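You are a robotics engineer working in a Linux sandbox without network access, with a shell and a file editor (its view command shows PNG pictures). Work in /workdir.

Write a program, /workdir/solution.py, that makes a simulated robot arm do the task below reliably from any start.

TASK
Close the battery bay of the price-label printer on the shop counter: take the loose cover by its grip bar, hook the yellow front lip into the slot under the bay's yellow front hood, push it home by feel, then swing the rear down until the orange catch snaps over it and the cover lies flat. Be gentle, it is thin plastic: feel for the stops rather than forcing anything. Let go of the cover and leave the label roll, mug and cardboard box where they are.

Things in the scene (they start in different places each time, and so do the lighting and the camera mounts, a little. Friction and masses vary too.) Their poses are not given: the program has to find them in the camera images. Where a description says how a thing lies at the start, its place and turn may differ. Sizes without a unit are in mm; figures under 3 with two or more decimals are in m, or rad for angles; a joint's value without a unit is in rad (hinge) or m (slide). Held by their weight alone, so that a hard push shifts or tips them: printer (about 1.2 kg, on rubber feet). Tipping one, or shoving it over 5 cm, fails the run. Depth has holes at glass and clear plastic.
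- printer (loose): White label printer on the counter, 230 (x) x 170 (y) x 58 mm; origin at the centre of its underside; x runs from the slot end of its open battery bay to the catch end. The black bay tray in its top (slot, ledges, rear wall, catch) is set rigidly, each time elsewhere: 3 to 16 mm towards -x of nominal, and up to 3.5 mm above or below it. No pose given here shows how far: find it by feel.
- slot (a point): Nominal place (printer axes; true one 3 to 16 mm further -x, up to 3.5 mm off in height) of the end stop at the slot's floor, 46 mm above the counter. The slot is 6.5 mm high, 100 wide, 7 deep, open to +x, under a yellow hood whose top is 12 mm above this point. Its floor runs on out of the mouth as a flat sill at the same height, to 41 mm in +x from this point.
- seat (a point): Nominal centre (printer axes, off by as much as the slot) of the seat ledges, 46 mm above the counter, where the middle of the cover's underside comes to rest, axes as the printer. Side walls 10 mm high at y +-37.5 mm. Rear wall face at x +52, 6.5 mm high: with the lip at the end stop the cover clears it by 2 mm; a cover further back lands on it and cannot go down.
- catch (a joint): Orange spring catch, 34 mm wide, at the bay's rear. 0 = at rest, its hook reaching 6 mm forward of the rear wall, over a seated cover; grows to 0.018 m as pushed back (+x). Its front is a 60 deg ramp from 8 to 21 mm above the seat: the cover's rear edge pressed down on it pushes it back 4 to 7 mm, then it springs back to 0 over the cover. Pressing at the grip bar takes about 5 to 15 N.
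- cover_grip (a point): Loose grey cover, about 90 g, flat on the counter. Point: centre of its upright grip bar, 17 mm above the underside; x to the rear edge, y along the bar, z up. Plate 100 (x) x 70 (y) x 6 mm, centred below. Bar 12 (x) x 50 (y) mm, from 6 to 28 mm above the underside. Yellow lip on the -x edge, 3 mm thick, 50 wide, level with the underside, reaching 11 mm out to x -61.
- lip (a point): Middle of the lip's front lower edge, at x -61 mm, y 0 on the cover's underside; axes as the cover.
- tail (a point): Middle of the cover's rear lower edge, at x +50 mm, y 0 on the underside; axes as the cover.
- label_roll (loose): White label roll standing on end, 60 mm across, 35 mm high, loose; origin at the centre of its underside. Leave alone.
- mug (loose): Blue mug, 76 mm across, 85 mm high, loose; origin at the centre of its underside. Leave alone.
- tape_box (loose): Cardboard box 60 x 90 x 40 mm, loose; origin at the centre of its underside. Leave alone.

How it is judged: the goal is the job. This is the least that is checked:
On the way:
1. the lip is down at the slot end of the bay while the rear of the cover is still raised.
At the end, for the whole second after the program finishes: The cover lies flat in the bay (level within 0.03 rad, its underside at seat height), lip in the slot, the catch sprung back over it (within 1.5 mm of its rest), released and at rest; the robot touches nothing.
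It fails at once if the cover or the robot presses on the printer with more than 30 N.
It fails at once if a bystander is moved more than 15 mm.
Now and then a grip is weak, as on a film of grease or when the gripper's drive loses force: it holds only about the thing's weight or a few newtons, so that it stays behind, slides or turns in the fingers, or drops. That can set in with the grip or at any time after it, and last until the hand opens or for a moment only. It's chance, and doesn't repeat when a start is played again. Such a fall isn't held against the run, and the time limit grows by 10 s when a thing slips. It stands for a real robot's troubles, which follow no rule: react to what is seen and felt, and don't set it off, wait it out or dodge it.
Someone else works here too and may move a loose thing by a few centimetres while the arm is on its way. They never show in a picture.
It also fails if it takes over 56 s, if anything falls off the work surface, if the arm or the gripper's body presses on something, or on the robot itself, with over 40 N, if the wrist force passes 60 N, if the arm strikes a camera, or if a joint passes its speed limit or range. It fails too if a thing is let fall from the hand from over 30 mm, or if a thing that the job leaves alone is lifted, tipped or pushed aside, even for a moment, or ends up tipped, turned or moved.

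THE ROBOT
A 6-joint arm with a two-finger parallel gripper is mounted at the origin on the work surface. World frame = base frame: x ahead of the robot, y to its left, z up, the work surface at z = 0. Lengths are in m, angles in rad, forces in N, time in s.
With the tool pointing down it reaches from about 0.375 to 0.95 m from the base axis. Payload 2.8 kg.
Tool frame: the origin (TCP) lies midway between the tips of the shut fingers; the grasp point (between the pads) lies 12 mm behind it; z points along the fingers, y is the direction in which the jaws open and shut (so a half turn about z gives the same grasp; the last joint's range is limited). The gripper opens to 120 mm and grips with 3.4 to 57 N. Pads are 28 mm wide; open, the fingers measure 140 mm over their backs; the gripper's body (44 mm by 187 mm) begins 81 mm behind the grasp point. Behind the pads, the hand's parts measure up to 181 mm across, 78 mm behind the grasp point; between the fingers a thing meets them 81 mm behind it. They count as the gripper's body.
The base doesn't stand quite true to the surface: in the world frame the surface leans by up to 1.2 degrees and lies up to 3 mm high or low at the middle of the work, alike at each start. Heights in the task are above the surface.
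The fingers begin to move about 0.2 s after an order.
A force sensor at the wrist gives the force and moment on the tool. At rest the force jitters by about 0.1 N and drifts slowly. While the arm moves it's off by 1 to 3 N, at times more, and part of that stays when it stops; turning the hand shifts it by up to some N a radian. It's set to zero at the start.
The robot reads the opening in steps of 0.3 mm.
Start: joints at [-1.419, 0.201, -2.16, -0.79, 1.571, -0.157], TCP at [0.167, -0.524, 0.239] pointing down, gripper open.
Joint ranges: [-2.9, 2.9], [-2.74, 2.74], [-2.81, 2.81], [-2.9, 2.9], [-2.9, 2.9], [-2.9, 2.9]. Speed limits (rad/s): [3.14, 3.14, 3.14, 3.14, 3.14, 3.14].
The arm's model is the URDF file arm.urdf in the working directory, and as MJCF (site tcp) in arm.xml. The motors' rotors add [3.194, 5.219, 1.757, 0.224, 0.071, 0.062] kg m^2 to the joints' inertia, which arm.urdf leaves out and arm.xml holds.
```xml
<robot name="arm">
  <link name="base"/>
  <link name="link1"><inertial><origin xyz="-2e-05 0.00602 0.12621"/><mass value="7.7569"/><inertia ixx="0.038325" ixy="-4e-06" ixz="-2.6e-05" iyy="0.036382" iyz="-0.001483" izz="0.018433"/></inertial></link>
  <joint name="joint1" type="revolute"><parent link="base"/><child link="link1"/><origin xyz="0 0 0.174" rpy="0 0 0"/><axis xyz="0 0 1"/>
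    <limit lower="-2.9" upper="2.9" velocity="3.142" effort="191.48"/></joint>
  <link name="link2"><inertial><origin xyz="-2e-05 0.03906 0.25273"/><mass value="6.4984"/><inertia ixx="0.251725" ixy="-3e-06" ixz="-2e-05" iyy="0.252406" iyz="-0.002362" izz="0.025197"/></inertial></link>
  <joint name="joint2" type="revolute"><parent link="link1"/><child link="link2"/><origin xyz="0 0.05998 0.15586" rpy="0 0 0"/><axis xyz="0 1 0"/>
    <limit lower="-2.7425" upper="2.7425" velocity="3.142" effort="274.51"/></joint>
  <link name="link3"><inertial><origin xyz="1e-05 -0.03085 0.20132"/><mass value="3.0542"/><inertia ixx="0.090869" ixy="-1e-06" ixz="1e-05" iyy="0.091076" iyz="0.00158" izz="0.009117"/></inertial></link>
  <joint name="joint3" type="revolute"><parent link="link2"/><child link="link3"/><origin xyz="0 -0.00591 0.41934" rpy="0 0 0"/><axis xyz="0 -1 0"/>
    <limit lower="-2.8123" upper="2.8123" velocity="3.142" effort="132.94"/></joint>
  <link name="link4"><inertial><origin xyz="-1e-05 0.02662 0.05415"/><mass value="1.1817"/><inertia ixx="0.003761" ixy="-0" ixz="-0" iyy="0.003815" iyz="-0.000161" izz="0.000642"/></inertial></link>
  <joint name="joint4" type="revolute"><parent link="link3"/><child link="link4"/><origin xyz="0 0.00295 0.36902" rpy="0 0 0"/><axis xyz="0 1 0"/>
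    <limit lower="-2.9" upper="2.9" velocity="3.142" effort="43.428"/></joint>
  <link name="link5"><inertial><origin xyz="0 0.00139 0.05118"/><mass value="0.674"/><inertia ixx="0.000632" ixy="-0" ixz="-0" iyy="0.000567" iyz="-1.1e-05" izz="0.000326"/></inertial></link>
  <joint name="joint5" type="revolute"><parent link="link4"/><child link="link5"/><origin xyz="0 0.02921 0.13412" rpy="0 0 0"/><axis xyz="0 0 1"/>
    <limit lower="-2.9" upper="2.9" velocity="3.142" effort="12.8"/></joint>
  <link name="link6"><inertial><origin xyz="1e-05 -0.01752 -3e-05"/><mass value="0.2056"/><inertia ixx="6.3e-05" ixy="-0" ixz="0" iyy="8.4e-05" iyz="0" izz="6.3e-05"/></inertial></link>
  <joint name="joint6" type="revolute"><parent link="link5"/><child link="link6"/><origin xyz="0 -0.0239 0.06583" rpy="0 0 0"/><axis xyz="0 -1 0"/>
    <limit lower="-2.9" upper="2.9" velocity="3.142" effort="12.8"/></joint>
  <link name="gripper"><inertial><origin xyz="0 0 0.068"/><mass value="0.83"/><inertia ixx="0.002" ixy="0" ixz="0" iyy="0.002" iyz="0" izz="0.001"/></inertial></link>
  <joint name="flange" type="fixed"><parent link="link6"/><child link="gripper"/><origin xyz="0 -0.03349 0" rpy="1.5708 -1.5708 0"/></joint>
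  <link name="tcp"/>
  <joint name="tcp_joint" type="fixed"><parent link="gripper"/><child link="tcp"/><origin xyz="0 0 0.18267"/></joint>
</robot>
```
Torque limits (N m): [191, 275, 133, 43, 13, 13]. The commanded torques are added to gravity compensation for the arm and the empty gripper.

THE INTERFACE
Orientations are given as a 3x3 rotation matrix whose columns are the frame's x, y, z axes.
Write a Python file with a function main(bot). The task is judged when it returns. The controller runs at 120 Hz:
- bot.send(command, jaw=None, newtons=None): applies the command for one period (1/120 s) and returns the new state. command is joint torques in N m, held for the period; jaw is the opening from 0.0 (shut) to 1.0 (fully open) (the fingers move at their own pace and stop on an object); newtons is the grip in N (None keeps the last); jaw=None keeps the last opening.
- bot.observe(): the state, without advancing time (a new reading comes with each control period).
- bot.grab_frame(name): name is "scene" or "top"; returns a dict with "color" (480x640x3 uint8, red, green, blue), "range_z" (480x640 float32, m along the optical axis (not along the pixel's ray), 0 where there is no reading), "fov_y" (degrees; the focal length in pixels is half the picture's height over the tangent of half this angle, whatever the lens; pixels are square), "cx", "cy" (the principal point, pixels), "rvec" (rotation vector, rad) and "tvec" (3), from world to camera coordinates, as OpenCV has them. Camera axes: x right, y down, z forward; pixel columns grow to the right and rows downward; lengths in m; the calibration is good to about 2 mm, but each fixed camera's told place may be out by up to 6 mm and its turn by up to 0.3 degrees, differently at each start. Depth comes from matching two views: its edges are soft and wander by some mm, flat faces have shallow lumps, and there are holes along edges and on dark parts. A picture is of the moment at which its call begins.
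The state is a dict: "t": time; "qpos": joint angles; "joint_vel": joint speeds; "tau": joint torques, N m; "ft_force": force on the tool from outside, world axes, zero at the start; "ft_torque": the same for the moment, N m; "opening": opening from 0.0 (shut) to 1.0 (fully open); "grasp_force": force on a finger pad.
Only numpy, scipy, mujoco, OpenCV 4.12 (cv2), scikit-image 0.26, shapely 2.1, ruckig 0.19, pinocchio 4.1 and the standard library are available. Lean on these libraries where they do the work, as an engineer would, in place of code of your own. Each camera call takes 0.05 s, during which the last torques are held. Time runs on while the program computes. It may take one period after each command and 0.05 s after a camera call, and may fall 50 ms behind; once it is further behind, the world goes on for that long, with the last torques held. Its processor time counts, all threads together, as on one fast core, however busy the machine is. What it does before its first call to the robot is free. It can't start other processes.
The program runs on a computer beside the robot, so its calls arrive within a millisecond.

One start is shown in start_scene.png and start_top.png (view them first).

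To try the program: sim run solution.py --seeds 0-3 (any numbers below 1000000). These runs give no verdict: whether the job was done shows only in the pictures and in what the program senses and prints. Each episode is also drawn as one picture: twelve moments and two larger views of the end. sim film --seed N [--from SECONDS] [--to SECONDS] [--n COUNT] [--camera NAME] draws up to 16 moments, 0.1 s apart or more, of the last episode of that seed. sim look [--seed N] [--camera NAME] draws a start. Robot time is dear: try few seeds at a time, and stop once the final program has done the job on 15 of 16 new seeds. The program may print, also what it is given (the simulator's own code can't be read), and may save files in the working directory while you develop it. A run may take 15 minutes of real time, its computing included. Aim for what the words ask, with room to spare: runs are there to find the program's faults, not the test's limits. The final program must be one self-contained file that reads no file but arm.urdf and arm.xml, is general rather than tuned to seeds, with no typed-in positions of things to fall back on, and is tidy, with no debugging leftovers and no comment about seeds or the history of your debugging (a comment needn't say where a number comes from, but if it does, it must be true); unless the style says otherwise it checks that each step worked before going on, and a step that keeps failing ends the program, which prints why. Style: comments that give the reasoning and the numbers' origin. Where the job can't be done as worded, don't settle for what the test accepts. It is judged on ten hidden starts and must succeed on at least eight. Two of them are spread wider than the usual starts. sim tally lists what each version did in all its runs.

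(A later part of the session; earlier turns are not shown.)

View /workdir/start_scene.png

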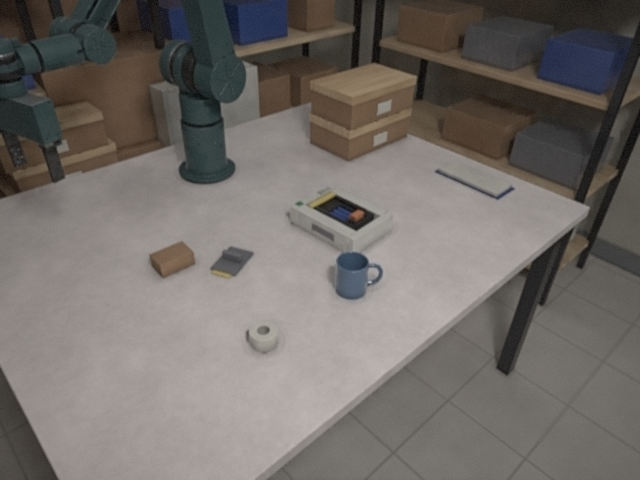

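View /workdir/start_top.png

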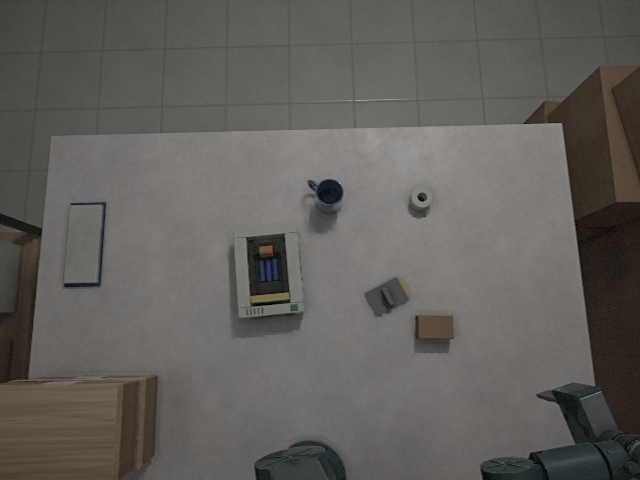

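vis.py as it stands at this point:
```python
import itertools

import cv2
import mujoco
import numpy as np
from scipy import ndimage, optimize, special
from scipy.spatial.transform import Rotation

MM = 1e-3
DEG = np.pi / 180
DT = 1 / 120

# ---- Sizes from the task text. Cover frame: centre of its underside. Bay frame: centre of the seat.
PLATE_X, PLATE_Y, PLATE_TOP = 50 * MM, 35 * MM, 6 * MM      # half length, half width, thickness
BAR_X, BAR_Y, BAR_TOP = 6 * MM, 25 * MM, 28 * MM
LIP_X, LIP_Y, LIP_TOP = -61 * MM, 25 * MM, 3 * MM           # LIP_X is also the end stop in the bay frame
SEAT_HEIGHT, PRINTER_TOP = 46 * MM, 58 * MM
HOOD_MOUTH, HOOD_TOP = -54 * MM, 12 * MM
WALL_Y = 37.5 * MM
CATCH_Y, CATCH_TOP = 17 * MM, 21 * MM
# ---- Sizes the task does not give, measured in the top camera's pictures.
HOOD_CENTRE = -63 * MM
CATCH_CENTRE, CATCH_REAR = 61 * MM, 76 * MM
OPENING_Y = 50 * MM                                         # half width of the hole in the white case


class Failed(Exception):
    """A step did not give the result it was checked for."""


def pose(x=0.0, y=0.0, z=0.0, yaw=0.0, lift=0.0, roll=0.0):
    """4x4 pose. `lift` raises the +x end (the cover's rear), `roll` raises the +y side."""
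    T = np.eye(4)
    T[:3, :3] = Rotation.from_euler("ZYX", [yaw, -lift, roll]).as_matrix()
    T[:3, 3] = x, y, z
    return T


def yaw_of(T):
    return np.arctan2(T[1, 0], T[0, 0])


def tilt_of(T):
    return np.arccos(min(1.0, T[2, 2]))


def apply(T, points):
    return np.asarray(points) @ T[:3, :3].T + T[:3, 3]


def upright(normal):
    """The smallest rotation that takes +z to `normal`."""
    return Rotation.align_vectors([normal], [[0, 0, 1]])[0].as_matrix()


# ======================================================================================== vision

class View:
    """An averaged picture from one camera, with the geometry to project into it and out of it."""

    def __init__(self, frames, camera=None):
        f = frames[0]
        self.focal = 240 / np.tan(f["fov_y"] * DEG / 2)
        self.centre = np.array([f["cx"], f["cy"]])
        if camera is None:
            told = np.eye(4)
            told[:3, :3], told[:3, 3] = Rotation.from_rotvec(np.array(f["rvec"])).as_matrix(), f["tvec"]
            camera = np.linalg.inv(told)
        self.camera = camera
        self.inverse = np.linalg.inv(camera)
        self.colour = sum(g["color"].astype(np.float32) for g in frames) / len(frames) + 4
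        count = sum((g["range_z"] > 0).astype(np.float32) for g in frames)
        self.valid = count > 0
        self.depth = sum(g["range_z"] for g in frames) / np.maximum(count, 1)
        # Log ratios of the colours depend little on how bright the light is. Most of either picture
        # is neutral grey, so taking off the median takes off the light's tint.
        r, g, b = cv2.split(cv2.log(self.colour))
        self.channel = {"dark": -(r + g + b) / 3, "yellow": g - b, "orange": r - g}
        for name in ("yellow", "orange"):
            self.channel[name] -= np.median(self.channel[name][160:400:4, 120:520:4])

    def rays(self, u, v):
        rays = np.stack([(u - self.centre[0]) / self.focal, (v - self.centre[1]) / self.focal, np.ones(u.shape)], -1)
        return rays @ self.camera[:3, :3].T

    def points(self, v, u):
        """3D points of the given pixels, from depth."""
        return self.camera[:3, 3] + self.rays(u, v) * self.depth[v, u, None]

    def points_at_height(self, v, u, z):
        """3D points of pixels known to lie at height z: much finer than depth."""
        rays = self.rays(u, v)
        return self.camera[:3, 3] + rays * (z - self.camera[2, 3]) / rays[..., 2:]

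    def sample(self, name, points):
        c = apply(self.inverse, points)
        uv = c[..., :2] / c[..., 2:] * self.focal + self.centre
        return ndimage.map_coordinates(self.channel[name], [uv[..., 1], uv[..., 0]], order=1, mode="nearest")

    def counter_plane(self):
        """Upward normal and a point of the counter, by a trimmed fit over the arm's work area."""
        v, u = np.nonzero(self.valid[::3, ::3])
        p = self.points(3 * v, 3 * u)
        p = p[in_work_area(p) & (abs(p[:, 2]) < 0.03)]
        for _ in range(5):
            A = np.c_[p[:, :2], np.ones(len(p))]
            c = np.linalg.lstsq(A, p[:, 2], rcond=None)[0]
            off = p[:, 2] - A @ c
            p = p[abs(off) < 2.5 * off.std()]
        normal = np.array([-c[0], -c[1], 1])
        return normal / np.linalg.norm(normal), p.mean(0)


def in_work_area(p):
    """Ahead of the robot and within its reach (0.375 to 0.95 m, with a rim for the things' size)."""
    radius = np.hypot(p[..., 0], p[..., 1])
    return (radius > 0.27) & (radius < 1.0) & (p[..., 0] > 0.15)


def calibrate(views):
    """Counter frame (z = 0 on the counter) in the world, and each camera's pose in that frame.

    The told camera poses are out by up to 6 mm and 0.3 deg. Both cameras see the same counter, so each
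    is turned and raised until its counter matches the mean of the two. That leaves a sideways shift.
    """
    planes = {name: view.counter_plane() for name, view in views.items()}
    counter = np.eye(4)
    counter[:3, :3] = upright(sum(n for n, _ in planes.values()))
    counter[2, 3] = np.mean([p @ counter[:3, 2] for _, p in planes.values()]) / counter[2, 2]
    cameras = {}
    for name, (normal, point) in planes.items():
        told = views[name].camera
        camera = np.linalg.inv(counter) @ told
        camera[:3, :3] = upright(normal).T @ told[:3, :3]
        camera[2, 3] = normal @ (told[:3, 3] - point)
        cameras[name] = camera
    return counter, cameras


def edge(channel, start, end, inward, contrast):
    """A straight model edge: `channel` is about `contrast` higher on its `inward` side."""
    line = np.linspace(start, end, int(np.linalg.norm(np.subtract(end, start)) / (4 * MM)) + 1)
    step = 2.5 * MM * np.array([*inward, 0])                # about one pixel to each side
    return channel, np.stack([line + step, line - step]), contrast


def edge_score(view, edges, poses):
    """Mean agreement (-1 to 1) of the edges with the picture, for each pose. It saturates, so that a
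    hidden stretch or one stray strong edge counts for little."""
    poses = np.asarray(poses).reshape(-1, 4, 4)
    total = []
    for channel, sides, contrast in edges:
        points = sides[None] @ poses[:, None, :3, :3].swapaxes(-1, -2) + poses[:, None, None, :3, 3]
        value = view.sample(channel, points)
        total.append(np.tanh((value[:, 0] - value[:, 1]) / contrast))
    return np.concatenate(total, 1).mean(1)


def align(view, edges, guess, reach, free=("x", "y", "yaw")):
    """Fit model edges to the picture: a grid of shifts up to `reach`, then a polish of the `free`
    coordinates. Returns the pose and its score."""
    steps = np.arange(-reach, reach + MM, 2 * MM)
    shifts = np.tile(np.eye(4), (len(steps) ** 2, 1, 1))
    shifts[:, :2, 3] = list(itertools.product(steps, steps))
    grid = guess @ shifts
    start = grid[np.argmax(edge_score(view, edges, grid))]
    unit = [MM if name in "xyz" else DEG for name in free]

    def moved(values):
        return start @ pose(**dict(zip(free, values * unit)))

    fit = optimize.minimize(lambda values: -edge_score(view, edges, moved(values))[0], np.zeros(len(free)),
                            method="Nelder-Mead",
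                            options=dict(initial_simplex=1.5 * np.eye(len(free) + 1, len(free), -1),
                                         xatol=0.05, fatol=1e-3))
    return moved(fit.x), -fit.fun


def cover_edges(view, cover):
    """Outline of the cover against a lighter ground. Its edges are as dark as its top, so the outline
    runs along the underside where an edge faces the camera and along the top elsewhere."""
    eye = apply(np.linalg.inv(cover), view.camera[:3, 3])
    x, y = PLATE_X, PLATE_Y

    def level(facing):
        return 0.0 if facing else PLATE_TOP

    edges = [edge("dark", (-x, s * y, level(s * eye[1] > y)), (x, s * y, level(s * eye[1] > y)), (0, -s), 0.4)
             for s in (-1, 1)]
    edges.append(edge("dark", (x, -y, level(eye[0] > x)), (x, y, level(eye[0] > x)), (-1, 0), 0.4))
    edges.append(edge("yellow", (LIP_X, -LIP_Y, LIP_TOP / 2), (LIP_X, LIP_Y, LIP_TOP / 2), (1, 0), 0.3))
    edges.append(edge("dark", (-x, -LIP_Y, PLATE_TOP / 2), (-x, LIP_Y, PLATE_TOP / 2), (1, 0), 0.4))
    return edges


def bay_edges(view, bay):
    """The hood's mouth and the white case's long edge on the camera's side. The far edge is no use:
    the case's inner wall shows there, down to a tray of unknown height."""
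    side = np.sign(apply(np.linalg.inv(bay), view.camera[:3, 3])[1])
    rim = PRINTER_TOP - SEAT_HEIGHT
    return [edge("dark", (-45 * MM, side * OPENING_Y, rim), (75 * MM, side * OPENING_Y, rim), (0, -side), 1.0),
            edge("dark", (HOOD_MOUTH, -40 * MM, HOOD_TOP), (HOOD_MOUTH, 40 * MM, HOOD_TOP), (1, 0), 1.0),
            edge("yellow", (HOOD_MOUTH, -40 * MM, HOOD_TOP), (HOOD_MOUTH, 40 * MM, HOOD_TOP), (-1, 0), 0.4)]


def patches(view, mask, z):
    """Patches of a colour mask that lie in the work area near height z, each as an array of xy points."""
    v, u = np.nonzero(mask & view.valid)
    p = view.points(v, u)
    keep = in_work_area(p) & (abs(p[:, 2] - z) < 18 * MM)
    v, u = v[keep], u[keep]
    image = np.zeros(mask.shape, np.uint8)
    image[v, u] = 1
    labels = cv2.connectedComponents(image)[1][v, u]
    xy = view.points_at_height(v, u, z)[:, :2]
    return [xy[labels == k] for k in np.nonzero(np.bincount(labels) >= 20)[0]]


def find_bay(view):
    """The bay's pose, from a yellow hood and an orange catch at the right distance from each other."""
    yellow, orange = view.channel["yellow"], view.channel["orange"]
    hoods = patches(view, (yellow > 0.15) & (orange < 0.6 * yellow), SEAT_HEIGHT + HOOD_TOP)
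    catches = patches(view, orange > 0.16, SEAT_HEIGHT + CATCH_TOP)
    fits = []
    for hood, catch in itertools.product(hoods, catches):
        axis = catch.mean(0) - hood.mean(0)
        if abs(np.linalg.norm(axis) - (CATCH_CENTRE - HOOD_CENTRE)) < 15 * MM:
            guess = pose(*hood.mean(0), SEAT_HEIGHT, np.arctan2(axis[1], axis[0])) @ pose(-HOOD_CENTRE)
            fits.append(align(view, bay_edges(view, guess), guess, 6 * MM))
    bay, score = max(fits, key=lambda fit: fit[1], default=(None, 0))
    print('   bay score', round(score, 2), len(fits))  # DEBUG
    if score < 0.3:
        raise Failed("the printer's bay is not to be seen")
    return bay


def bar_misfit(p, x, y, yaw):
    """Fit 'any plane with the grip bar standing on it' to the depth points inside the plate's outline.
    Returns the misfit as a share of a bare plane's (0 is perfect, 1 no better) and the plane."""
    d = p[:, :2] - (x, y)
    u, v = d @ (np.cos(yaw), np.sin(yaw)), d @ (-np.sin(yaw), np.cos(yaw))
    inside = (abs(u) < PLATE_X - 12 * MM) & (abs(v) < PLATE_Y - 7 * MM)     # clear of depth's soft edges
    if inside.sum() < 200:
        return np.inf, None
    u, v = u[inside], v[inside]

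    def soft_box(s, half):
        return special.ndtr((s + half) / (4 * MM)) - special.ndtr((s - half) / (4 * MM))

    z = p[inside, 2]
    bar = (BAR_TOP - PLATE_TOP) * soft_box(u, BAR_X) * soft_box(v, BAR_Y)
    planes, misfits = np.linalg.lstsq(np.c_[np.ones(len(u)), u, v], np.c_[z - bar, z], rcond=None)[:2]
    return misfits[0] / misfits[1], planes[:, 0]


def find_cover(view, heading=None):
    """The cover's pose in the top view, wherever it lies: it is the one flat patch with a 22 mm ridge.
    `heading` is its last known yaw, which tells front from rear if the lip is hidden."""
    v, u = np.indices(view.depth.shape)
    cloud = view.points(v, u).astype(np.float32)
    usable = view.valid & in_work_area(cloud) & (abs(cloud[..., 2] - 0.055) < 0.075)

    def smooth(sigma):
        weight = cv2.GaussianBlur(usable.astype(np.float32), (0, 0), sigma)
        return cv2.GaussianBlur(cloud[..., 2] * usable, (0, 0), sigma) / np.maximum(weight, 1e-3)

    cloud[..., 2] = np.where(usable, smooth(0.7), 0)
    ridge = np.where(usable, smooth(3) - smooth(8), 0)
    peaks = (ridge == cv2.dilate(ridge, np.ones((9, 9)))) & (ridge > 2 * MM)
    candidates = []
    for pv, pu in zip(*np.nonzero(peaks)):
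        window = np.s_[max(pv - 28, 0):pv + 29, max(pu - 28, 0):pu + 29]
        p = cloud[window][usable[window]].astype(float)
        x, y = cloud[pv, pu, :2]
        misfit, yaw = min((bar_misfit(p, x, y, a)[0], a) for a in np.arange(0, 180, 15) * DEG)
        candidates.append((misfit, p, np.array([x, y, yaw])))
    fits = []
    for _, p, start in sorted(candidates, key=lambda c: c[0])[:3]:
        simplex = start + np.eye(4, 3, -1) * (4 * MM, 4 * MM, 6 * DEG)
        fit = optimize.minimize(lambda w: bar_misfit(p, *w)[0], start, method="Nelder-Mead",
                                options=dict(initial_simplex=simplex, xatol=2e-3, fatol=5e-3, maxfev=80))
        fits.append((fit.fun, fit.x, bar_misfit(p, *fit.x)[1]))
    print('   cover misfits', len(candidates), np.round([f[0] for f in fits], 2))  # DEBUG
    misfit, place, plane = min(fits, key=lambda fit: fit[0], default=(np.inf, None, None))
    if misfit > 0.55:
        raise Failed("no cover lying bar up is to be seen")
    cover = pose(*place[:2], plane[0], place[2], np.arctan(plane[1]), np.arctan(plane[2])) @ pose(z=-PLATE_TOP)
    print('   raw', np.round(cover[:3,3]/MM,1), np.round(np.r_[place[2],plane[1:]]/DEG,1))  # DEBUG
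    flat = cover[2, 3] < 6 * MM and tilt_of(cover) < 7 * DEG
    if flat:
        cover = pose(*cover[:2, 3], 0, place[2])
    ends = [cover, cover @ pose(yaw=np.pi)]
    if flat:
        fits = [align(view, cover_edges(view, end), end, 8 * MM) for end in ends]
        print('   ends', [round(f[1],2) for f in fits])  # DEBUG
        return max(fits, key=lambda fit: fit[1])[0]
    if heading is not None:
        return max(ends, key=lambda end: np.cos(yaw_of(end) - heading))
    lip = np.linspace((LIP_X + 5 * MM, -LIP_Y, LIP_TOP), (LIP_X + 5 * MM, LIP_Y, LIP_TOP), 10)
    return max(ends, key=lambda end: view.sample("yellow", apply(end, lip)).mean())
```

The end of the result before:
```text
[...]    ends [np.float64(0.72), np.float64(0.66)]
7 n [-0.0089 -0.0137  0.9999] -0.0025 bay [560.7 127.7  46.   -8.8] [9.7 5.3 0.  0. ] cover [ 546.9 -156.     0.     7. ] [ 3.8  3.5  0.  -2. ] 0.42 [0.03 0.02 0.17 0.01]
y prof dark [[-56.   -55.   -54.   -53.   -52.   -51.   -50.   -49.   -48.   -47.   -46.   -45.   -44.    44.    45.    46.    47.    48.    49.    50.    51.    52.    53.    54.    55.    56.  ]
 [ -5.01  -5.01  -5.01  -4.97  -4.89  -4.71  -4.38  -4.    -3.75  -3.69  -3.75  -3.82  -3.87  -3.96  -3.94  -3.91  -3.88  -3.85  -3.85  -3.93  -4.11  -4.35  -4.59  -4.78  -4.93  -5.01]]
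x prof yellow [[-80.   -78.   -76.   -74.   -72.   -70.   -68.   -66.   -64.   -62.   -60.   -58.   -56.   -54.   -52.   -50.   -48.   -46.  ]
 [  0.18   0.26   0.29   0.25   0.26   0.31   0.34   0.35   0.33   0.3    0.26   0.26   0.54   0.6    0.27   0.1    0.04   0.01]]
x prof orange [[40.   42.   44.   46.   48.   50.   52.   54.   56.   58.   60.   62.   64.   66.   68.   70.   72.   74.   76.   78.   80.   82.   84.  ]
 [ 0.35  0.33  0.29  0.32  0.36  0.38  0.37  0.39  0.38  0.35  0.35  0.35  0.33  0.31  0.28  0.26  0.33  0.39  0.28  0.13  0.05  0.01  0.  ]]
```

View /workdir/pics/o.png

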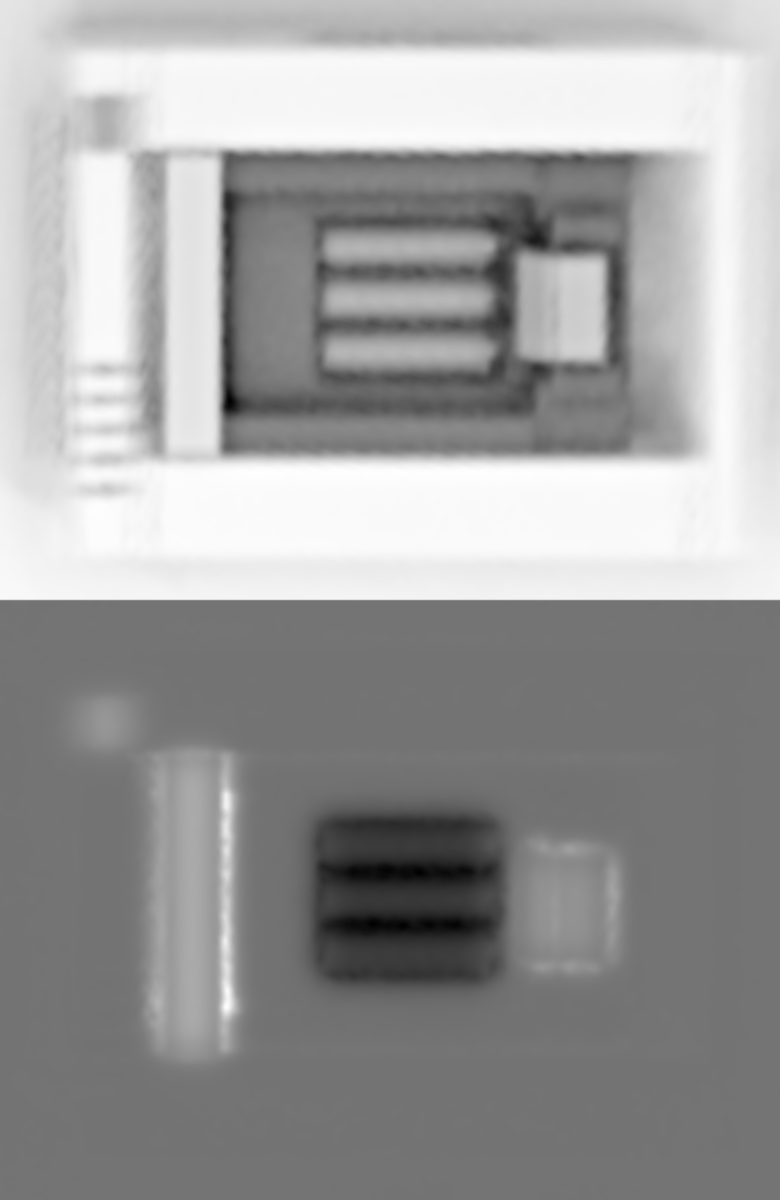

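```bash
cd /workdir; python - <<'E'
s=open('vis.py').read()
a=s.index("        # Log ratios"); b=s.index("    def rays")
s=s[:a]+'''        # Brightness is sharp, so it gives the edges; colour is smeared over some pixels and only tells
        # things apart. The middle of either picture is mostly counter, which serves as the grey card.
        grey = np.median(self.colour[160:400:4, 120:520:4], axis=(0, 1))
        r, g, b = cv2.split(self.colour / grey)
        self.channel = {"light": 0.3 * r + 0.59 * g + 0.11 * b, "yellow": g - b, "orange": r - g}

'''+s[b:]
s=s.replace("/ len(frames) + 4","/ len(frames)")
a=s.index("def edge("); b=s.index("def align")
s=s[:a]+'''def edge(start, end, dark_side):
    """A straight model edge, as pairs of points about one pixel to its light and to its dark side."""
    line = np.linspace(start, end, int(np.linalg.norm(np.subtract(end, start)) / (3 * MM)) + 1)
    step = 2.5 * MM * np.array([*dark_side, 0])
    return np.stack([line - step, line + step])


def edge_score(view, edges, poses):
    """Mean agreement (-1 to 1) of the edges with the picture, for each pose. It saturates, so that a
    hidden stretch or one stray strong edge counts for little."""
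    poses = np.asarray(poses).reshape(-1, 1, 4, 4)
    light = view.sample("light", edges @ poses[..., :3, :3].swapaxes(-1, -2) + poses[..., None, :3, 3])
    return np.tanh((light[:, 0] - light[:, 1]) / 0.5).mean(1)


'''+s[b:]
a=s.index("def cover_edges"); b=s.index("def patches")
s=s[:a]+'''def cover_edges(view, cover):
    """Outline of the dark plate against a lighter ground. It runs along the underside where a side face
    is turned to the camera, and along the top elsewhere. In front, the lip covers half of that face."""
    eye = apply(np.linalg.inv(cover), view.camera[:3, 3])
    x, y = PLATE_X, PLATE_Y
    left, right, rear = np.where([eye[1] > y, eye[1] < -y, eye[0] > x], 0, PLATE_TOP)
    front = LIP_TOP if eye[0] < -x else PLATE_TOP
    return np.hstack([edge((-x, y, left), (x, y, left), (0, -1)),
                      edge((-x, -y, right), (x, -y, right), (0, 1)),
                      edge((x, -y, rear), (x, y, rear), (-1, 0)),
                      edge((-x, -y, front), (-x, y, front), (1, 0))])


def bay_edges(view, bay):
    """The hood's mouth and the white case's long edge on the camera's side. The far edge is no use:
    the case's inner wall shows there, down to a tray of unknown height."""
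    eye = apply(np.linalg.inv(bay), view.camera[:3, 3])
    side = np.sign(eye[1])
    rim = PRINTER_TOP - SEAT_HEIGHT
    mouth = SLOT_HEIGHT if eye[0] > HOOD_MOUTH else HOOD_TOP
    return np.hstack([edge((-50 * MM, side * OPENING_Y, rim), (80 * MM, side * OPENING_Y, rim), (0, -side)),
                      edge((HOOD_MOUTH, -WALL_Y, mouth), (HOOD_MOUTH, WALL_Y, mouth), (1, 0))])


'''+s[b:]
s=s.replace("HOOD_MOUTH, HOOD_TOP = -54 * MM, 12 * MM","HOOD_MOUTH, HOOD_TOP, SLOT_HEIGHT = -54 * MM, 12 * MM, 6.5 * MM").replace("OPENING_Y = 50","OPENING_Y = 52")
s=s.replace("yellow > 0.15","yellow > 0.13").replace("orange > 0.16","orange > 0.13")
a=s.index("    flat = cover[2, 3]")
s=s[:a]+'''    flat = cover[2, 3] < 6 * MM and tilt_of(cover) < 7 * DEG
    if flat:
        cover = pose(*cover[:2, 3], 0, place[2])
        cover = align(view, cover_edges(view, cover), cover, 8 * MM)[0]
    ends = [cover, cover @ pose(yaw=np.pi)]
    lip = np.linspace((LIP_X + 5 * MM, -LIP_Y, LIP_TOP), (LIP_X + 5 * MM, LIP_Y, LIP_TOP), 10)
    print('   ends', [round(view.sample("yellow", apply(end, lip)).mean(),3) for end in ends])  # DEBUG
    if heading is not None and not flat:
        return max(ends, key=lambda end: np.cos(yaw_of(end) - heading))
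    return max(ends, key=lambda end: view.sample("yellow", apply(end, lip)).mean())
'''
open('vis.py','w').write(s)
E
sed -i "s/'dark'/'light'/" v3.py;  OMP_NUM_THREADS=1 python v3.py
```

```text
   bay score 0.94 1
   scene bay 0.7
   cover misfits 56 [0.06 0.37 0.49]
   raw [ 630.2 -150.4    0.7] [84.   0.7 -4.4]
   ends [np.float32(0.178), np.float32(-0.006)]
0 n [-0.0059 -0.0161  0.9999] 0.0005 bay [619.1  97.4  46.  -16.7] [-12.9  -0.8   0.   -0.2] cover [ 633.7 -148.3    0.    86.1] [-2.2 -3.5  0.  -0.1] 0.31 [0.05 0.02 0.15 0.01]
   bay score 0.92 1
   scene bay 0.6
   cover misfits 53 [0.06 0.44 0.49]
   raw [ 4.823e+02 -3.057e+02  3.000e-01] [126.4  -1.2   1. ]
   ends [np.float32(0.152), np.float32(-0.007)]
1 n [-0.0071 -0.0161  0.9998] -0.0051 bay [554.2 105.7  46.   18.2] [  2.9 -10.    0.   -0.5] cover [ 479.7 -304.     0.   127.1] [  7.  -10.1   0.   -0.1] 0.47 [0.04 0.01 0.12 0.01]
   bay score 0.92 1
   scene bay 0.63
   cover misfits 55 [0.04 0.38 0.51]
   raw [ 510.2 -360.9   -0.9] [39.6  0.2  1.6]
   ends [np.float32(-0.001), np.float32(0.179)]
2 n [-0.009  -0.0155  0.9998] -0.002 bay [472.6 219.2  46.  -13.9] [-13.7   7.4   0.    0.2] cover [ 509.4 -358.9    0.  -140.6] [-4.3  1.7  0.   0.5] 0.44 [0.03 0.01 0.13 0.01]
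   bay score 0.91 1
   scene bay 0.68
   cover misfits 50 [0.07 0.49 0.53]
   raw [ 5.698e+02 -3.663e+02 -4.000e-01] [31.8  0.8 -0.6]
   ends [np.float32(0.154), np.float32(-0.009)]
3 n [-0.0088 -0.0107  0.9999] -0.0044 bay [493.6  15.1  46.    4.5] [-5.6  2.5  0.   0.3] cover [ 568.  -366.1    0.    41.5] [-1.9  0.8  0.   0.5] 0.38 [0.03 0.02 0.13 0.01]
   bay score 0.84 1
   scene bay 0.54
   cover misfits 54 [0.05 0.46 0.45]
   raw [ 529.6 -215.5    0. ] [164.6   0.5   2.2]
   ends [np.float32(0.141), np.float32(-0.006)]
4 n [-0.0059 -0.0136  0.9999] -0.0023 bay [604.7  93.4  46.  -14.4] [-6.4  1.5  0.   0.5] cover [ 528.3 -215.5    0.   160.8] [ 0.9 -2.1  0.   0.4] 0.44 [0.03 0.01 0.15 0.01]
   bay score 0.91 1
   scene bay 0.67
   cover misfits 50 [0.07 0.34 0.49]
   raw [ 586.  -177.5    1.1] [51.3  1.3  2.1]
   ends [np.float32(-0.003), np.float32(0.161)]
5 n [-0.0063 -0.0122  0.9999] -0.0039 bay [620.   58.7  46.   -6.8] [-2.2 -0.3  0.   0.3] cover [ 583.  -180.4    0.  -133.5] [ 3.6 -1.1  0.   1.1] 0.43 [0.04 0.02 0.13 0.01]
   bay score 0.86 1
   scene bay 0.63
   cover misfits 49 [0.09 0.45 0.45]
   raw [ 545.8 -279.7    1. ] [121.4  -2.6  -3.7]
   ends [np.float32(-0.006), np.float32(0.167)]
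6 n [-0.0097 -0.0132  0.9999] -0.0039 bay [656.7 118.8  46.   -3.2] [-6.6  0.9  0.   0.4] cover [ 544.5 -279.8    0.   -59.2] [ 0.2 -3.   0.   0.6] 0.47 [0.03 0.02 0.14 0.01]
   bay score 0.91 1
   scene bay 0.61
   cover misfits 52 [0.07 0.07 0.34]
   raw [ 5.485e+02 -1.560e+02 -5.000e-01] [9.8 0.4 2.8]
   ends [np.float32(0.16), np.float32(-0.008)]
7 n [-0.0089 -0.0137  0.9999] -0.0025 bay [558.3 129.7  46.   -8.6] [-0.1  5.9  0.  -0.2] cover [ 546.7 -155.8    0.     6.5] [ 5.8  3.5  0.  -0.1] 0.32 [0.03 0.01 0.13 0.01]
y prof dark [[-56.   -55.   -54.   -53.   -52.   -51.   -50.   -49.   -48.   -47.   -46.   -45.   -44.    44.    45.    46.    47.    48.    49.    50.    51.    52.    53.    54.    55.    56.  ]
 [  1.12   1.09   1.03   0.9    0.71   0.49   0.34   0.29   0.29   0.32   0.33   0.35   0.36   0.36   0.35   0.34   0.33   0.35   0.42   0.54   0.7    0.86   1.     1.1    1.14   1.15]]
x prof yellow [[-80.   -78.   -76.   -74.   -72.   -70.   -68.   -66.   -64.   -62.   -60.   -58.   -56.   -54.   -52.   -50.   -48.   -46.  ]
 [  0.03   0.05   0.09   0.13   0.18   0.22   0.26   0.29   0.3    0.3    0.28   0.25   0.21   0.16   0.12   0.08   0.04   0.02]]
x prof orange [[40.   42.   44.   46.   48.   50.   52.   54.   56.   58.   60.   62.   64.   66.   68.   70.   72.   74.   76.   78.   80.   82.   84.  ]
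 [ 0.04  0.08  0.12  0.16  0.2   0.23  0.26  0.27  0.29  0.29  0.3   0.3   0.3   0.3   0.28  0.25  0.22  0.17  0.13  0.08  0.05  0.03  0.01]]
```

```bash
cd /workdir; python - <<'E'
s=open('vis.py').read()
s=s.replace("    mouth = SLOT_HEIGHT if eye[0] > HOOD_MOUTH else HOOD_TOP\n","").replace("WALL_Y, mouth)","WALL_Y, HOOD_TOP)")
s=s.replace("HOOD_MOUTH, HOOD_TOP, SLOT_HEIGHT = -54 * MM, 12 * MM, 6.5 * MM","HOOD_MOUTH, HOOD_TOP = -54 * MM, 12 * MM")
s=s.replace("""    eye = apply(np.linalg.inv(bay), view.camera[:3, 3])
    side = np.sign(eye[1])""","""    side = np.sign(apply(np.linalg.inv(bay), view.camera[:3, 3])[1])""")
open('vis.py','w').write(s)
E
OMP_NUM_THREADS=1 python v3.py | grep -E "^[0-9]|scene"
cat > ctl.py <<'E'


# ======================================================================================== the arm

def smoothstep(u):
    """Minimum-jerk blend from 0 to 1; its peak rate is 1.875."""
    return u ** 3 * (10 - 15 * u + 6 * u * u)


def blend(A, B, s):
    """The pose a share s of the way from A to B: origin on a straight line, turn about a fixed axis."""
    T = np.eye(4)
    T[:3, :3] = A[:3, :3] @ cv2.Rodrigues(s * cv2.Rodrigues(A[:3, :3].T @ B[:3, :3])[0])[0]
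    T[:3, 3] = A[:3, 3] + s * (B[:3, 3] - A[:3, 3])
    return T


def shifted(T, vector):
    return pose(*vector) @ T


class Arm:
    """Position control and guarded moves. Poses are those of `self.held` (a frame fixed in the hand)
    in the counter frame."""

    # Friction as measured on free moves: Coulomb (N m) and viscous (N m s). It equals some 30 N at the
    # tool, so the arm cannot be made soft: it is run stiff, and gentleness comes from the wrist sensor.
    COULOMB = np.array([10.0, 17.7, 8.1, 3.0, 0.9, 0.8])
    VISCOUS = np.array([4.0, 2.5, 2.5, 0.9, 0.4, 0.4])
    # The joints are springy, and speed is read at the motor. Damping is about 0.6 of the rotor's inertia
    # per period, well inside what a sampled loop bears.
    KD = np.array([230.0, 370.0, 130.0, 17.0, 5.0, 4.4])
    KP = 35 * KD
    KI = 5 * KP

    def __init__(self, bot):
        self.model = mujoco.MjModel.from_xml_path("arm.xml")
        self.model.opt.gravity[:] = 0                       # the robot adds gravity itself
        self.data = mujoco.MjData(self.model)
        self.bot = bot
        self.state = bot.observe()
        self.home = self.state["qpos"].copy()
        self.q, self.motor = self.home.copy(), self.home.copy()
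        self.speed, self.acceleration, self.integral = np.zeros((3, 6))
        self.counter, self.held = np.eye(4), np.eye(4)
        self.jaw, self.newtons = 1.0, GRIP_FORCE
        self.reading, self.zero = np.zeros((2, 3))

    # ---- kinematics

    def tcp(self, q):
        self.data.qpos[:] = q
        mujoco.mj_kinematics(self.model, self.data)
        T = np.eye(4)
        T[:3, :3], T[:3, 3] = self.data.site_xmat[0].reshape(3, 3), self.data.site_xpos[0]
        return T

    def pose_at(self, q):
        return np.linalg.inv(self.counter) @ self.tcp(q) @ self.held

    def commanded(self):
        return self.pose_at(self.q)

    def measured(self):
        return self.pose_at(self.state["qpos"])

    def solve(self, target, q):
        """Joint angles for a pose, by Newton's method from q."""
        goal = self.counter @ target @ np.linalg.inv(self.held)
        J = np.zeros((6, 6))
        for _ in range(40):
            T = self.tcp(q)
            turn = Rotation.from_matrix(goal[:3, :3] @ T[:3, :3].T).as_rotvec()
            error = np.r_[goal[:3, 3] - T[:3, 3], turn]
            if abs(error).max() < 1e-7:
                return q
            mujoco.mj_comPos(self.model, self.data)
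            mujoco.mj_jacSite(self.model, self.data, J[:3], J[3:], 0)
            step = np.linalg.solve(J, error)
            q = q + step / max(1, abs(step).max() / 0.3)
        raise Failed("a pose is out of reach")

    def solve_far(self, target):
        """The same for a distant pose: from the start posture turned towards it, last joint wrapped."""
        q = self.solve(target, np.r_[np.arctan2(target[1, 3], target[0, 3]), self.home[1:]])
        q[5] = (q[5] + np.pi) % (2 * np.pi) - np.pi
        return q

    # ---- senses

    @property
    def force(self):
        """Smoothed outside force on the hand since the last tare, in counter axes."""
        return self.counter[:3, :3].T @ (self.reading - self.zero)

    @property
    def gap(self):
        return self.state["opening"] * JAW_SPAN

    def tare(self):
        """Zero the force in free air: its offset changes by a newton or two with every move."""
        self.wait(0.08)
        readings = []
        for _ in range(10):
            self.servo(self.q)
            readings.append(self.state["ft_force"])
        self.zero = np.mean(readings, 0)

    def pictures(self, names, count=2):
        """Frames by camera name. Torques are held during camera calls and the computing after them, so
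        they are first set to zero: friction then holds the arm still."""
        self.wait(0.1)
        self.bot.send(np.zeros(6))
        return {name: [self.bot.grab_frame(name) for _ in range(count)] for name in names}

    # ---- motion

    def servo(self, q):
        """One control period towards the joint angles q."""
        if (abs(q) > self.model.jnt_range[:, 1] - 0.05).any():
            raise Failed("a joint would leave its range")
        speed = (q - self.q) / DT
        self.acceleration += 0.5 * ((speed - self.speed) / DT - self.acceleration)
        # Feeding back the link's angle at this gain would make the joint's spring ring. So the angle is
        # taken from the motor's speed, and drawn to the link's angle only slowly (4 per second).
        self.motor += DT * (self.state["joint_vel"] + 4 * (self.state["qpos"] - self.motor))
        error = self.q - self.motor
        self.integral = np.clip(self.integral + self.KI * error * DT, -0.4 * self.COULOMB, 0.4 * self.COULOMB)
        self.data.qpos[:], self.data.qvel[:], self.data.qacc[:] = q, speed, self.acceleration
        mujoco.mj_inverse(self.model, self.data)
        friction = self.COULOMB * np.clip((speed + 5 * error) / 0.003, -1, 1) + self.VISCOUS * speed
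        torque = (self.data.qfrc_inverse + friction + self.integral
                  + self.KP * error + self.KD * (self.speed - self.state["joint_vel"]))
        self.q, self.speed = q, speed
        self.state = self.bot.send(torque, self.jaw, self.newtons)
        self.reading += 0.3 * (self.state["ft_force"] - self.reading)
        LOG.append(np.r_[self.state["t"], self.commanded()[:3, 3], self.measured()[:3, 3], self.force, self.state["ft_torque"], self.gap, self.state["grasp_force"], self.q - self.state["qpos"], torque])  # DEBUG

    def go(self, target):
        self.servo(self.solve(target, self.q))

    def wait(self, seconds):
        for _ in range(round(seconds / DT)):
            self.servo(self.q)

    def set_jaw(self, gap):
        self.jaw = gap / JAW_SPAN

    def travel(self, q):
        """Free move in joint space, peaking at 1.2 rad/s (the light last joint at 2.4; the limit is 3.14)."""
        start = self.q
        steps = int(max(0.7, 1.875 * (abs(q - start) / [1.2, 1.2, 1.2, 1.6, 1.6, 2.4]).max()) / DT)
        for k in range(1, steps + 1):
            self.servo(start + smoothstep(k / steps) * (q - start))

    def move(self, target, seconds, limit=np.inf):
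        """Straight move that is meant to meet nothing; it gives up if the force passes `limit`."""
        start, steps = self.commanded(), round(seconds / DT)
        for k in range(1, steps + 1):
            self.go(blend(start, target, smoothstep(k / steps)))
            if np.linalg.norm(self.force) > limit:
                self.wait(0.1)
                raise Failed(f"ran into something ({np.linalg.norm(self.force):.0f} N)")

    def feel(self, direction, reach, what, newtons=2.5, speed=12 * MM):
        """Creep along `direction` until something pushes back, and return the pose there. The arm gives
        about 5 N/mm, so the 40 ms it takes to notice and stop add some 2 N at this speed."""
        start, gone, v = self.commanded(), 0.0, 0.0
        while -self.force @ direction < newtons:
            if gone > reach:
                raise Failed(f"did not feel {what}")
            if np.linalg.norm(self.force) > 10:
                raise Failed(f"caught on something while feeling for {what}")
            v = min(speed, v + 0.08 * DT)
            gone += v * DT
            self.go(shifted(start, gone * direction))
        # The pose keeps the commanded turn and sideways place, so that tracking errors do not add up.
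        gone = (self.measured()[:3, 3] - start[:3, 3]) @ direction
        self.wait(0.05)
        return shifted(start, gone * direction)


# ======================================================================================== the job

JAW_SPAN = 120 * MM
GRIP_FORCE = 35.0       # over the bar's 21 mm of grip this holds the catch's moment (8 N at 50 mm)
TIP_GAP = 0.7 * MM      # finger tips above the plate: should the grip slip, they still push the cover down
CARRY_HEIGHT = 105 * MM                                     # clears the 85 mm mug, the tallest thing about
# With the rear raised this much, the lip has 1.8 mm to spare in the slot and the plate clears the catch.
LIFT = 16 * DEG
# Rolled this much, one front corner dips between the side walls while the other passes over them.
ROLL = 12 * DEG
LANDING_X = -41 * MM    # where the lip comes down: on the sill, 13 mm short of the hood
UP = np.array([0.0, 0.0, 1.0])
LIP = pose(x=LIP_X)


def distance(A, B):
    return np.linalg.norm(A[:2, 3] - B[:2, 3])


class Job:
    """The arm's poses are those of the cover's lip, or of where it will be once the bar is gripped."""

    def __init__(self, bot):
        self.arm = Arm(bot)
        frames = self.arm.pictures(("top", "scene"))
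        self.arm.counter, self.cameras = calibrate({name: View(f) for name, f in frames.items()})
        self.views = {name: View(f, self.cameras[name]) for name, f in frames.items()}
        self.heading = None         # the cover's yaw when last held
        self.bay = None             # as seen from the top
        self.bay_scene = None       # as seen by the scene camera
        self.seat = None            # as felt through the cover

    def say(self, text):
        print(f"{self.arm.state['t']:5.1f} s  {text}")

    def look(self, *names):
        for name, frames in self.arm.pictures(names).items():
            self.views[name] = View(frames, self.cameras[name])
            SHOTS.append((self.arm.state["t"], name, frames, self.cameras[name]))  # DEBUG

    def stand_back_and_look(self):
        """Only from the start posture does the arm leave the top camera's view free."""
        self.arm.travel(self.arm.home)
        self.look("top", "scene")

    def in_scene(self, edges_of, guess, reach=24 * MM, free=("x", "y", "yaw")):
        """Fit a thing in the scene view. The default reach covers both cameras' sideways errors."""
        view = self.views["scene"]
        return align(view, edges_of(view, guess), guess, reach, free)

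    def locate_bay(self):
        self.bay = find_bay(self.views["top"])
        self.bay_scene, score = self.in_scene(bay_edges, self.bay)
        print('   bay', show(self.bay), show(self.bay_scene), score)  # DEBUG
        if score < 0.3:
            raise Failed("the scene camera does not see the bay")

    def printer_moved(self):
        """Whether the latest scene view shows the bay elsewhere than before."""
        bay, score = self.in_scene(bay_edges, self.bay_scene, 10 * MM)
        print('   bay again', show(bay), score)  # DEBUG
        return score < 0.25 or distance(bay, self.bay_scene) > 3 * MM or abs(yaw_of(np.linalg.inv(bay) @ self.bay_scene)) > 1.2 * DEG

    def check_grip(self):
        if abs(self.arm.gap - 2 * BAR_X) > 3 * MM:
            raise Failed(f"the bar is not between the fingers (gap {self.arm.gap / MM:.0f} mm)")

    # ---- picking up

    def choose_grasp(self, hover):
        """The jaws close across the bar's thickness, which fixes the cover's x, yaw and pitch by shape.
        Of the two ways round, take the one with less wrist turning that keeps the last joint in range."""
        arm, options = self.arm, []
        for turn in (-90 * DEG, 90 * DEG):
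            arm.held = np.linalg.inv(pose(z=PLATE_TOP + TIP_GAP, yaw=turn, roll=np.pi)) @ LIP
            pick, place = arm.solve_far(hover), arm.solve_far(shifted(self.bay @ LIP, 0.05 * UP))
            if max(abs(pick[5]), abs(place[5])) < 2.7:
                options.append((abs(pick[5] - arm.q[5]) + abs(place[5] - pick[5]), arm.held, pick))
        if not options:
            raise Failed("no grasp suits both the cover and the bay")
        _, arm.held, pick = min(options, key=lambda option: option[0])
        return pick

    def pick_up(self):
        arm = self.arm
        cover = find_cover(self.views["top"], self.heading)
        on_counter = cover[2, 3] == 0
        before, seen = self.in_scene(cover_edges, cover) if on_counter else (cover, 0)
        print('   cover', show(cover), show(before), seen)  # DEBUG
        # The two cameras' sideways errors are independent, so their mean is nearer the truth.
        shift = self.bay_scene[:3, 3] - self.bay[:3, 3]
        grasp = shifted(cover, shift / 2) @ LIP
        hover = grasp @ pose(z=70 * MM)
        arm.set_jaw(46 * MM)        # 17 mm to spare on each side of the bar, tips still over the plate
        arm.travel(arm.solve_far(shifted(hover, 0.03 * UP)) if False else self.choose_grasp(shifted(hover, 0.02 * UP)))
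        if seen > 0.2:
            self.look("scene")
            now, score = self.in_scene(cover_edges, before, 10 * MM)
            print('   cover again', show(now), score)  # DEBUG
            if score < 0.5 * seen or distance(now, before) > 5 * MM:
                raise Failed("the cover has been moved")
        arm.move(grasp @ pose(z=BAR_TOP), 0.6)
        arm.tare()
        arm.move(grasp @ pose(z=9 * MM), 0.6, limit=6)
        touch = arm.feel(-grasp[:3, 2], 22 * MM, "the cover's plate")
        grasp = touch @ pose(z=TIP_GAP)
        print('   touch', show(grasp))  # DEBUG
        arm.move(grasp, 0.15)
        if on_counter:              # the touch tells the counter's height better than the cameras
            arm.counter = arm.counter @ pose(z=grasp[2, 3])
        arm.set_jaw(0)
        for _ in range(round(1.5 / DT)):
            arm.wait(DT)
            if arm.state["grasp_force"] > 0.7 * GRIP_FORCE:
                break
        arm.wait(0.1)
        print('   gap', arm.gap, arm.state["grasp_force"], arm.force)  # DEBUG
        self.check_grip()
        self.heading = yaw_of(grasp)
        self.lift_clear()
        self.check_grip()
        self.say("picked up the cover")

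    def lift_clear(self):
        """Rise to carrying height, backing the lip out first if it may be under the hood."""
        arm = self.arm
        here = arm.commanded()
        arm.move(shifted(here, (CARRY_HEIGHT - here[2, 3]) * UP), 0.9, limit=12)

    # ---- lining up

    def sight_bay(self):
        """Hold the cover beside the printer, turned as it will lie, and measure from one to the other in
        one scene picture. The camera's error and the bar's place along the fingers then drop out.
        Returns the bay's pose in the arm's own terms."""
        arm = self.arm
        for _ in range(3):
            # Here the cover has the plain counter behind it and the hand does not hide the bay.
            post = pose(self.bay[0, 3] - 0.03, self.bay[1, 3] - 0.20, CARRY_HEIGHT, yaw_of(self.bay))
            arm.travel(arm.solve_far(post @ LIP))
            self.heading = yaw_of(post)
            self.check_grip()
            self.look("scene")
            if not self.printer_moved():
                break
            self.say("the printer has been moved")
            self.stand_back_and_look()
            self.locate_bay()
        else:
            raise Failed("the printer does not stay put")
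        held = arm.measured() @ np.linalg.inv(LIP)
        seen, score = self.in_scene(cover_edges, held, free=("x", "y", "roll"))
        slip = np.linalg.inv(held) @ seen
        print('   in hand', show(slip), 'roll', np.arcsin(slip[2, 1]) / DEG, score)  # DEBUG
        if score < 0.15 or tilt_of(slip) > 5 * DEG:
            raise Failed("the cover has slipped in the fingers")
        x, y = (self.bay_scene[:3, 3] + held[:3, 3] - seen[:3, 3])[:2]
        return pose(x, y, SEAT_HEIGHT, yaw_of(self.bay))

    # ---- closing the bay

    def land_lip(self, bay):
        """Put the lip on the sill, centred between the side walls. They leave only 2.5 mm a side, too
        little to trust the cameras with, so one wall is found by touch. Returns the corrected bay."""
        arm = self.arm

        def lip(y, z, roll):
            return bay @ pose(LANDING_X, y, z, lift=LIFT, roll=roll)

        def in_bay(T):
            return (np.linalg.inv(bay) @ T)[:3, 3]

        aside, dip = -4 * MM, LIP_Y * np.sin(ROLL)           # dip: the lip's low corner below its middle
        arm.move(lip(aside, 45 * MM, -ROLL), 1.3)
        self.check_grip()
        self.look("scene")
        if self.printer_moved():
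            raise Failed("the printer has been moved")
        arm.tare()
        arm.move(lip(aside, dip + 11 * MM, -ROLL), 0.8, limit=6)
        sill = in_bay(arm.feel(-UP, 22 * MM, "the sill"))[2] - dip
        arm.move(lip(aside, sill + dip + 1.5 * MM, -ROLL), 0.2)
        arm.tare()
        # Rolled, the plate's upper edge meets the wall with the cover's middle 2 mm off the bay's.
        off_centre = WALL_Y - PLATE_Y * np.cos(ROLL) - PLATE_TOP * np.sin(ROLL)
        centre = in_bay(arm.feel(bay[:3, 1], 20 * MM, "the side wall", newtons=2.0, speed=10 * MM))[1] - off_centre
        arm.move(lip(centre - 1 * MM, sill + dip + 1.5 * MM, -ROLL), 0.25)
        arm.move(lip(centre, sill + 3.5 * MM, 0), 0.7, limit=8)
        arm.tare()
        level_sill = in_bay(arm.feel(-UP, 8 * MM, "the sill between the walls", speed=8 * MM))[2]
        print('   sill', sill / MM, level_sill / MM, 'centre', centre / MM)  # DEBUG
        self.check_grip()
        if level_sill > sill + 2.5 * MM:
            raise Failed("the cover rests on a side wall")
        return bay @ pose(0, centre, level_sill)

    def push_home(self, bay):
        """Slide the lip forward, just off the sill, to the end stop. Returns the seat's felt pose."""
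        arm = self.arm
        arm.move(bay @ pose(LANDING_X, 0, 0.8 * MM, lift=LIFT), 0.2)
        arm.tare()
        stop = arm.feel(-bay[:3, 0], 32 * MM, "the end stop", newtons=3.0, speed=10 * MM)
        # Tilted, the lip meets the stop with its upper edge, which leans ahead of the lower one.
        x = (np.linalg.inv(bay) @ stop)[0, 3] - LIP_TOP * np.sin(LIFT) - LIP_X
        print('   stop', x / MM)  # DEBUG
        self.check_grip()
        if abs(x) > 10 * MM:
            raise Failed("the lip is stopped short of the slot's end")
        self.say("lip is home")
        return bay @ pose(x=x)

    def swing_down(self):
        """Turn the cover about its lip until it is flat, then press until the seat is felt."""
        arm, seat = self.arm, self.seat
        give = np.zeros(3)

        def follow(lift, z):
            # The hand yields to any force beyond a light one, so it never fights the stop or the walls.
            force = seat[:3, :3].T @ arm.force
            allowed = np.array([2.0, 2.0, 14.0])
            give[:] += DT * 1.5 * MM * (force - np.clip(force, -allowed, allowed))
            if np.linalg.norm(force) > 22:
                raise Failed("the cover jams on its way down")
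            arm.go(seat @ pose(*(give + (LIP_X + LIP_TOP * np.sin(lift), 0, z)), lift=lift))
            return force[2]

        steps = round(2.4 / DT)
        for k in range(1, steps + 1):
            follow(LIFT * (1 - smoothstep(k / steps)), 0.8 * MM)
        z, pressed = 0.8 * MM, 0
        while pressed < 0.25 / DT and z > -8 * MM:
            if follow(0, z) > 11:
                pressed += 1
            else:
                z -= 3 * MM * DT
        end = np.linalg.inv(seat) @ arm.measured()
        print('   pressed', show(end), give / MM, arm.force)  # DEBUG
        arm.move(arm.measured(), 0.2)

    def let_go(self):
        arm = self.arm
        arm.set_jaw(30 * MM)
        arm.wait(0.5)
        arm.move(arm.commanded() @ pose(z=30 * MM), 0.5)
        here = arm.commanded()
        arm.move(shifted(here, (0.13 - here[2, 3]) * UP), 0.5)

    def run(self):
        self.locate_bay()
        self.pick_up()
        bay = self.land_lip(self.sight_bay())
        self.seat = self.push_home(bay)
        self.swing_down()
        self.let_go()
        self.stand_back_and_look()
        print('   end', show(np.linalg.inv(self.bay) @ find_cover(self.views["top"], self.heading)))  # DEBUG
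        self.say("done")


LOG, SHOTS = [], []  # DEBUG
def show(T): return np.round(np.r_[T[:3, 3] / MM, yaw_of(T) / DEG, np.arcsin(T[2, :2]) / DEG], 1).tolist()  # DEBUG


def main(bot):
    job = Job(bot)
    try:
        job.run()
    except Failed as why:
        job.say(f"giving up: {why}")
    import pickle; pickle.dump((np.array(LOG), SHOTS), open("data/log_%d.pkl" % abs(job.bay[0, 3] * 1e4), "wb")); print("log", int(abs(job.bay[0, 3] * 1e4)))  # DEBUG
E
cat vis.py ctl.py > dev.py; sim run dev.py --seeds 1
```

```text
   scene bay 0.71
0 n [-0.0059 -0.0161  0.9999] 0.0005 bay [619.1  97.4  46.  -16.7] [-5.9 -2.9  0.  -0.2] cover [ 633.7 -148.3    0.    86.1] [-2.2 -3.5  0.  -0.1] 0.31 [0.05 0.02 0.19 0.01]
   scene bay 0.6
1 n [-0.0071 -0.0161  0.9998] -0.0051 bay [554.2 105.7  46.   18.2] [ 6.6 -9.6  0.   0.5] cover [ 479.7 -304.     0.   127.1] [  7.  -10.1   0.   -0.1] 0.47 [0.05 0.02 0.13 0.01]
   scene bay 0.65
2 n [-0.009  -0.0155  0.9998] -0.002 bay [472.6 219.2  46.  -13.9] [-6.2  5.5  0.   0.3] cover [ 509.4 -358.9    0.  -140.6] [-4.3  1.7  0.   0.5] 0.44 [0.03 0.01 0.14 0.01]
   scene bay 0.69
3 n [-0.0088 -0.0107  0.9999] -0.0044 bay [493.6  15.1  46.    4.5] [0.3 3.  0.  0.3] cover [ 568.  -366.1    0.    41.5] [-1.9  0.8  0.   0.5] 0.38 [0.03 0.01 0.13 0.01]
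   scene bay 0.55
4 n [-0.0059 -0.0136  0.9999] -0.0023 bay [604.7  93.4  46.  -14.4] [ 0.4 -0.2  0.   0.4] cover [ 528.3 -215.5    0.   160.8] [ 0.9 -2.1  0.   0.4] 0.44 [0.03 0.02 0.15 0.01]
   scene bay 0.67
5 n [-0.0063 -0.0122  0.9999] -0.0039 bay [620.   58.7  46.   -6.8] [ 3.7 -1.1  0.   0.5] cover [ 583.  -180.4    0.  -133.5] [ 3.6 -1.1  0.   1.1] 0.43 [0.03 0.02 0.14 0.01]
   scene bay 0.64
6 n [-0.0097 -0.0132  0.9999] -0.0039 bay [656.7 118.8  46.   -3.2] [-1.1  0.7  0.   0.3] cover [ 544.5 -279.8    0.   -59.2] [ 0.2 -3.   0.   0.6] 0.47 [0.03 0.01 0.13 0.01]
   scene bay 0.62
7 n [-0.0089 -0.0137  0.9999] -0.0025 bay [558.3 129.7  46.   -8.6] [ 6.7  4.9  0.  -0.3] cover [ 546.7 -155.8    0.     6.5] [ 5.8  3.5  0.  -0.1] 0.32 [0.03 0.01 0.14 0.01]
seed 1: ran (14.95 s, 0.17 s of it while the program computed)
  peaks (forces smoothed over 0.04 s; joint_speed as a share of its limit): {'wrist_N': 8.15, 'joint_speed': 0.76}
  printed:
       bay score 0.92 1
       bay [554.3, 105.6, 46.0, 18.2, 0.0, 0.0] [560.6, 96.3, 46.0, 18.7, 0.0, 0.0] 0.6025125980377197
       cover misfits 54 [0.07 0.46 0.5 ]
       raw [ 482.1 -305.     0.8] [125.8  -0.9   0.3]
       ends [np.float32(0.153), np.float32(-0.006)]
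       cover [479.8, -304.1, 0.0, 127.1, 0.0, 0.0] [486.6, -314.0, 0.0, 127.1, 0.0, 0.0] 0.46774640679359436
       cover again [486.6, -314.0, 0.0, 127.1, 0.0, 0.0] 0.47381076216697693
       touch [519.7, -357.4, 2.3, 127.1, -0.0, 0.0]
       gap 0.01193004663557628 34.97241675853729 [ 0.11196719 -0.16754666  0.23699663]
      5.4 s  picked up the cover
       bay again [560.7, 96.4, 46.0, 18.7, 0.0, 0.0] 0.6291038990020752
       in hand [0.6, -3.5, 0.0, 0.0, -0.0, -1.1] roll -1.0692500192707444 0.38017186522483826
       bay again [560.5, 96.1, 46.0, 19.3, 0.0, 0.0] 0.5183442831039429
       sill -4.013157936971459 -0.5131859768478519 centre -0.9482984051759312
     13.7 s  giving up: the cover rests on a side wall
    log 5542
seed 1 drawn, picture: /workdir/pics/film_11_1.png
1 run
```

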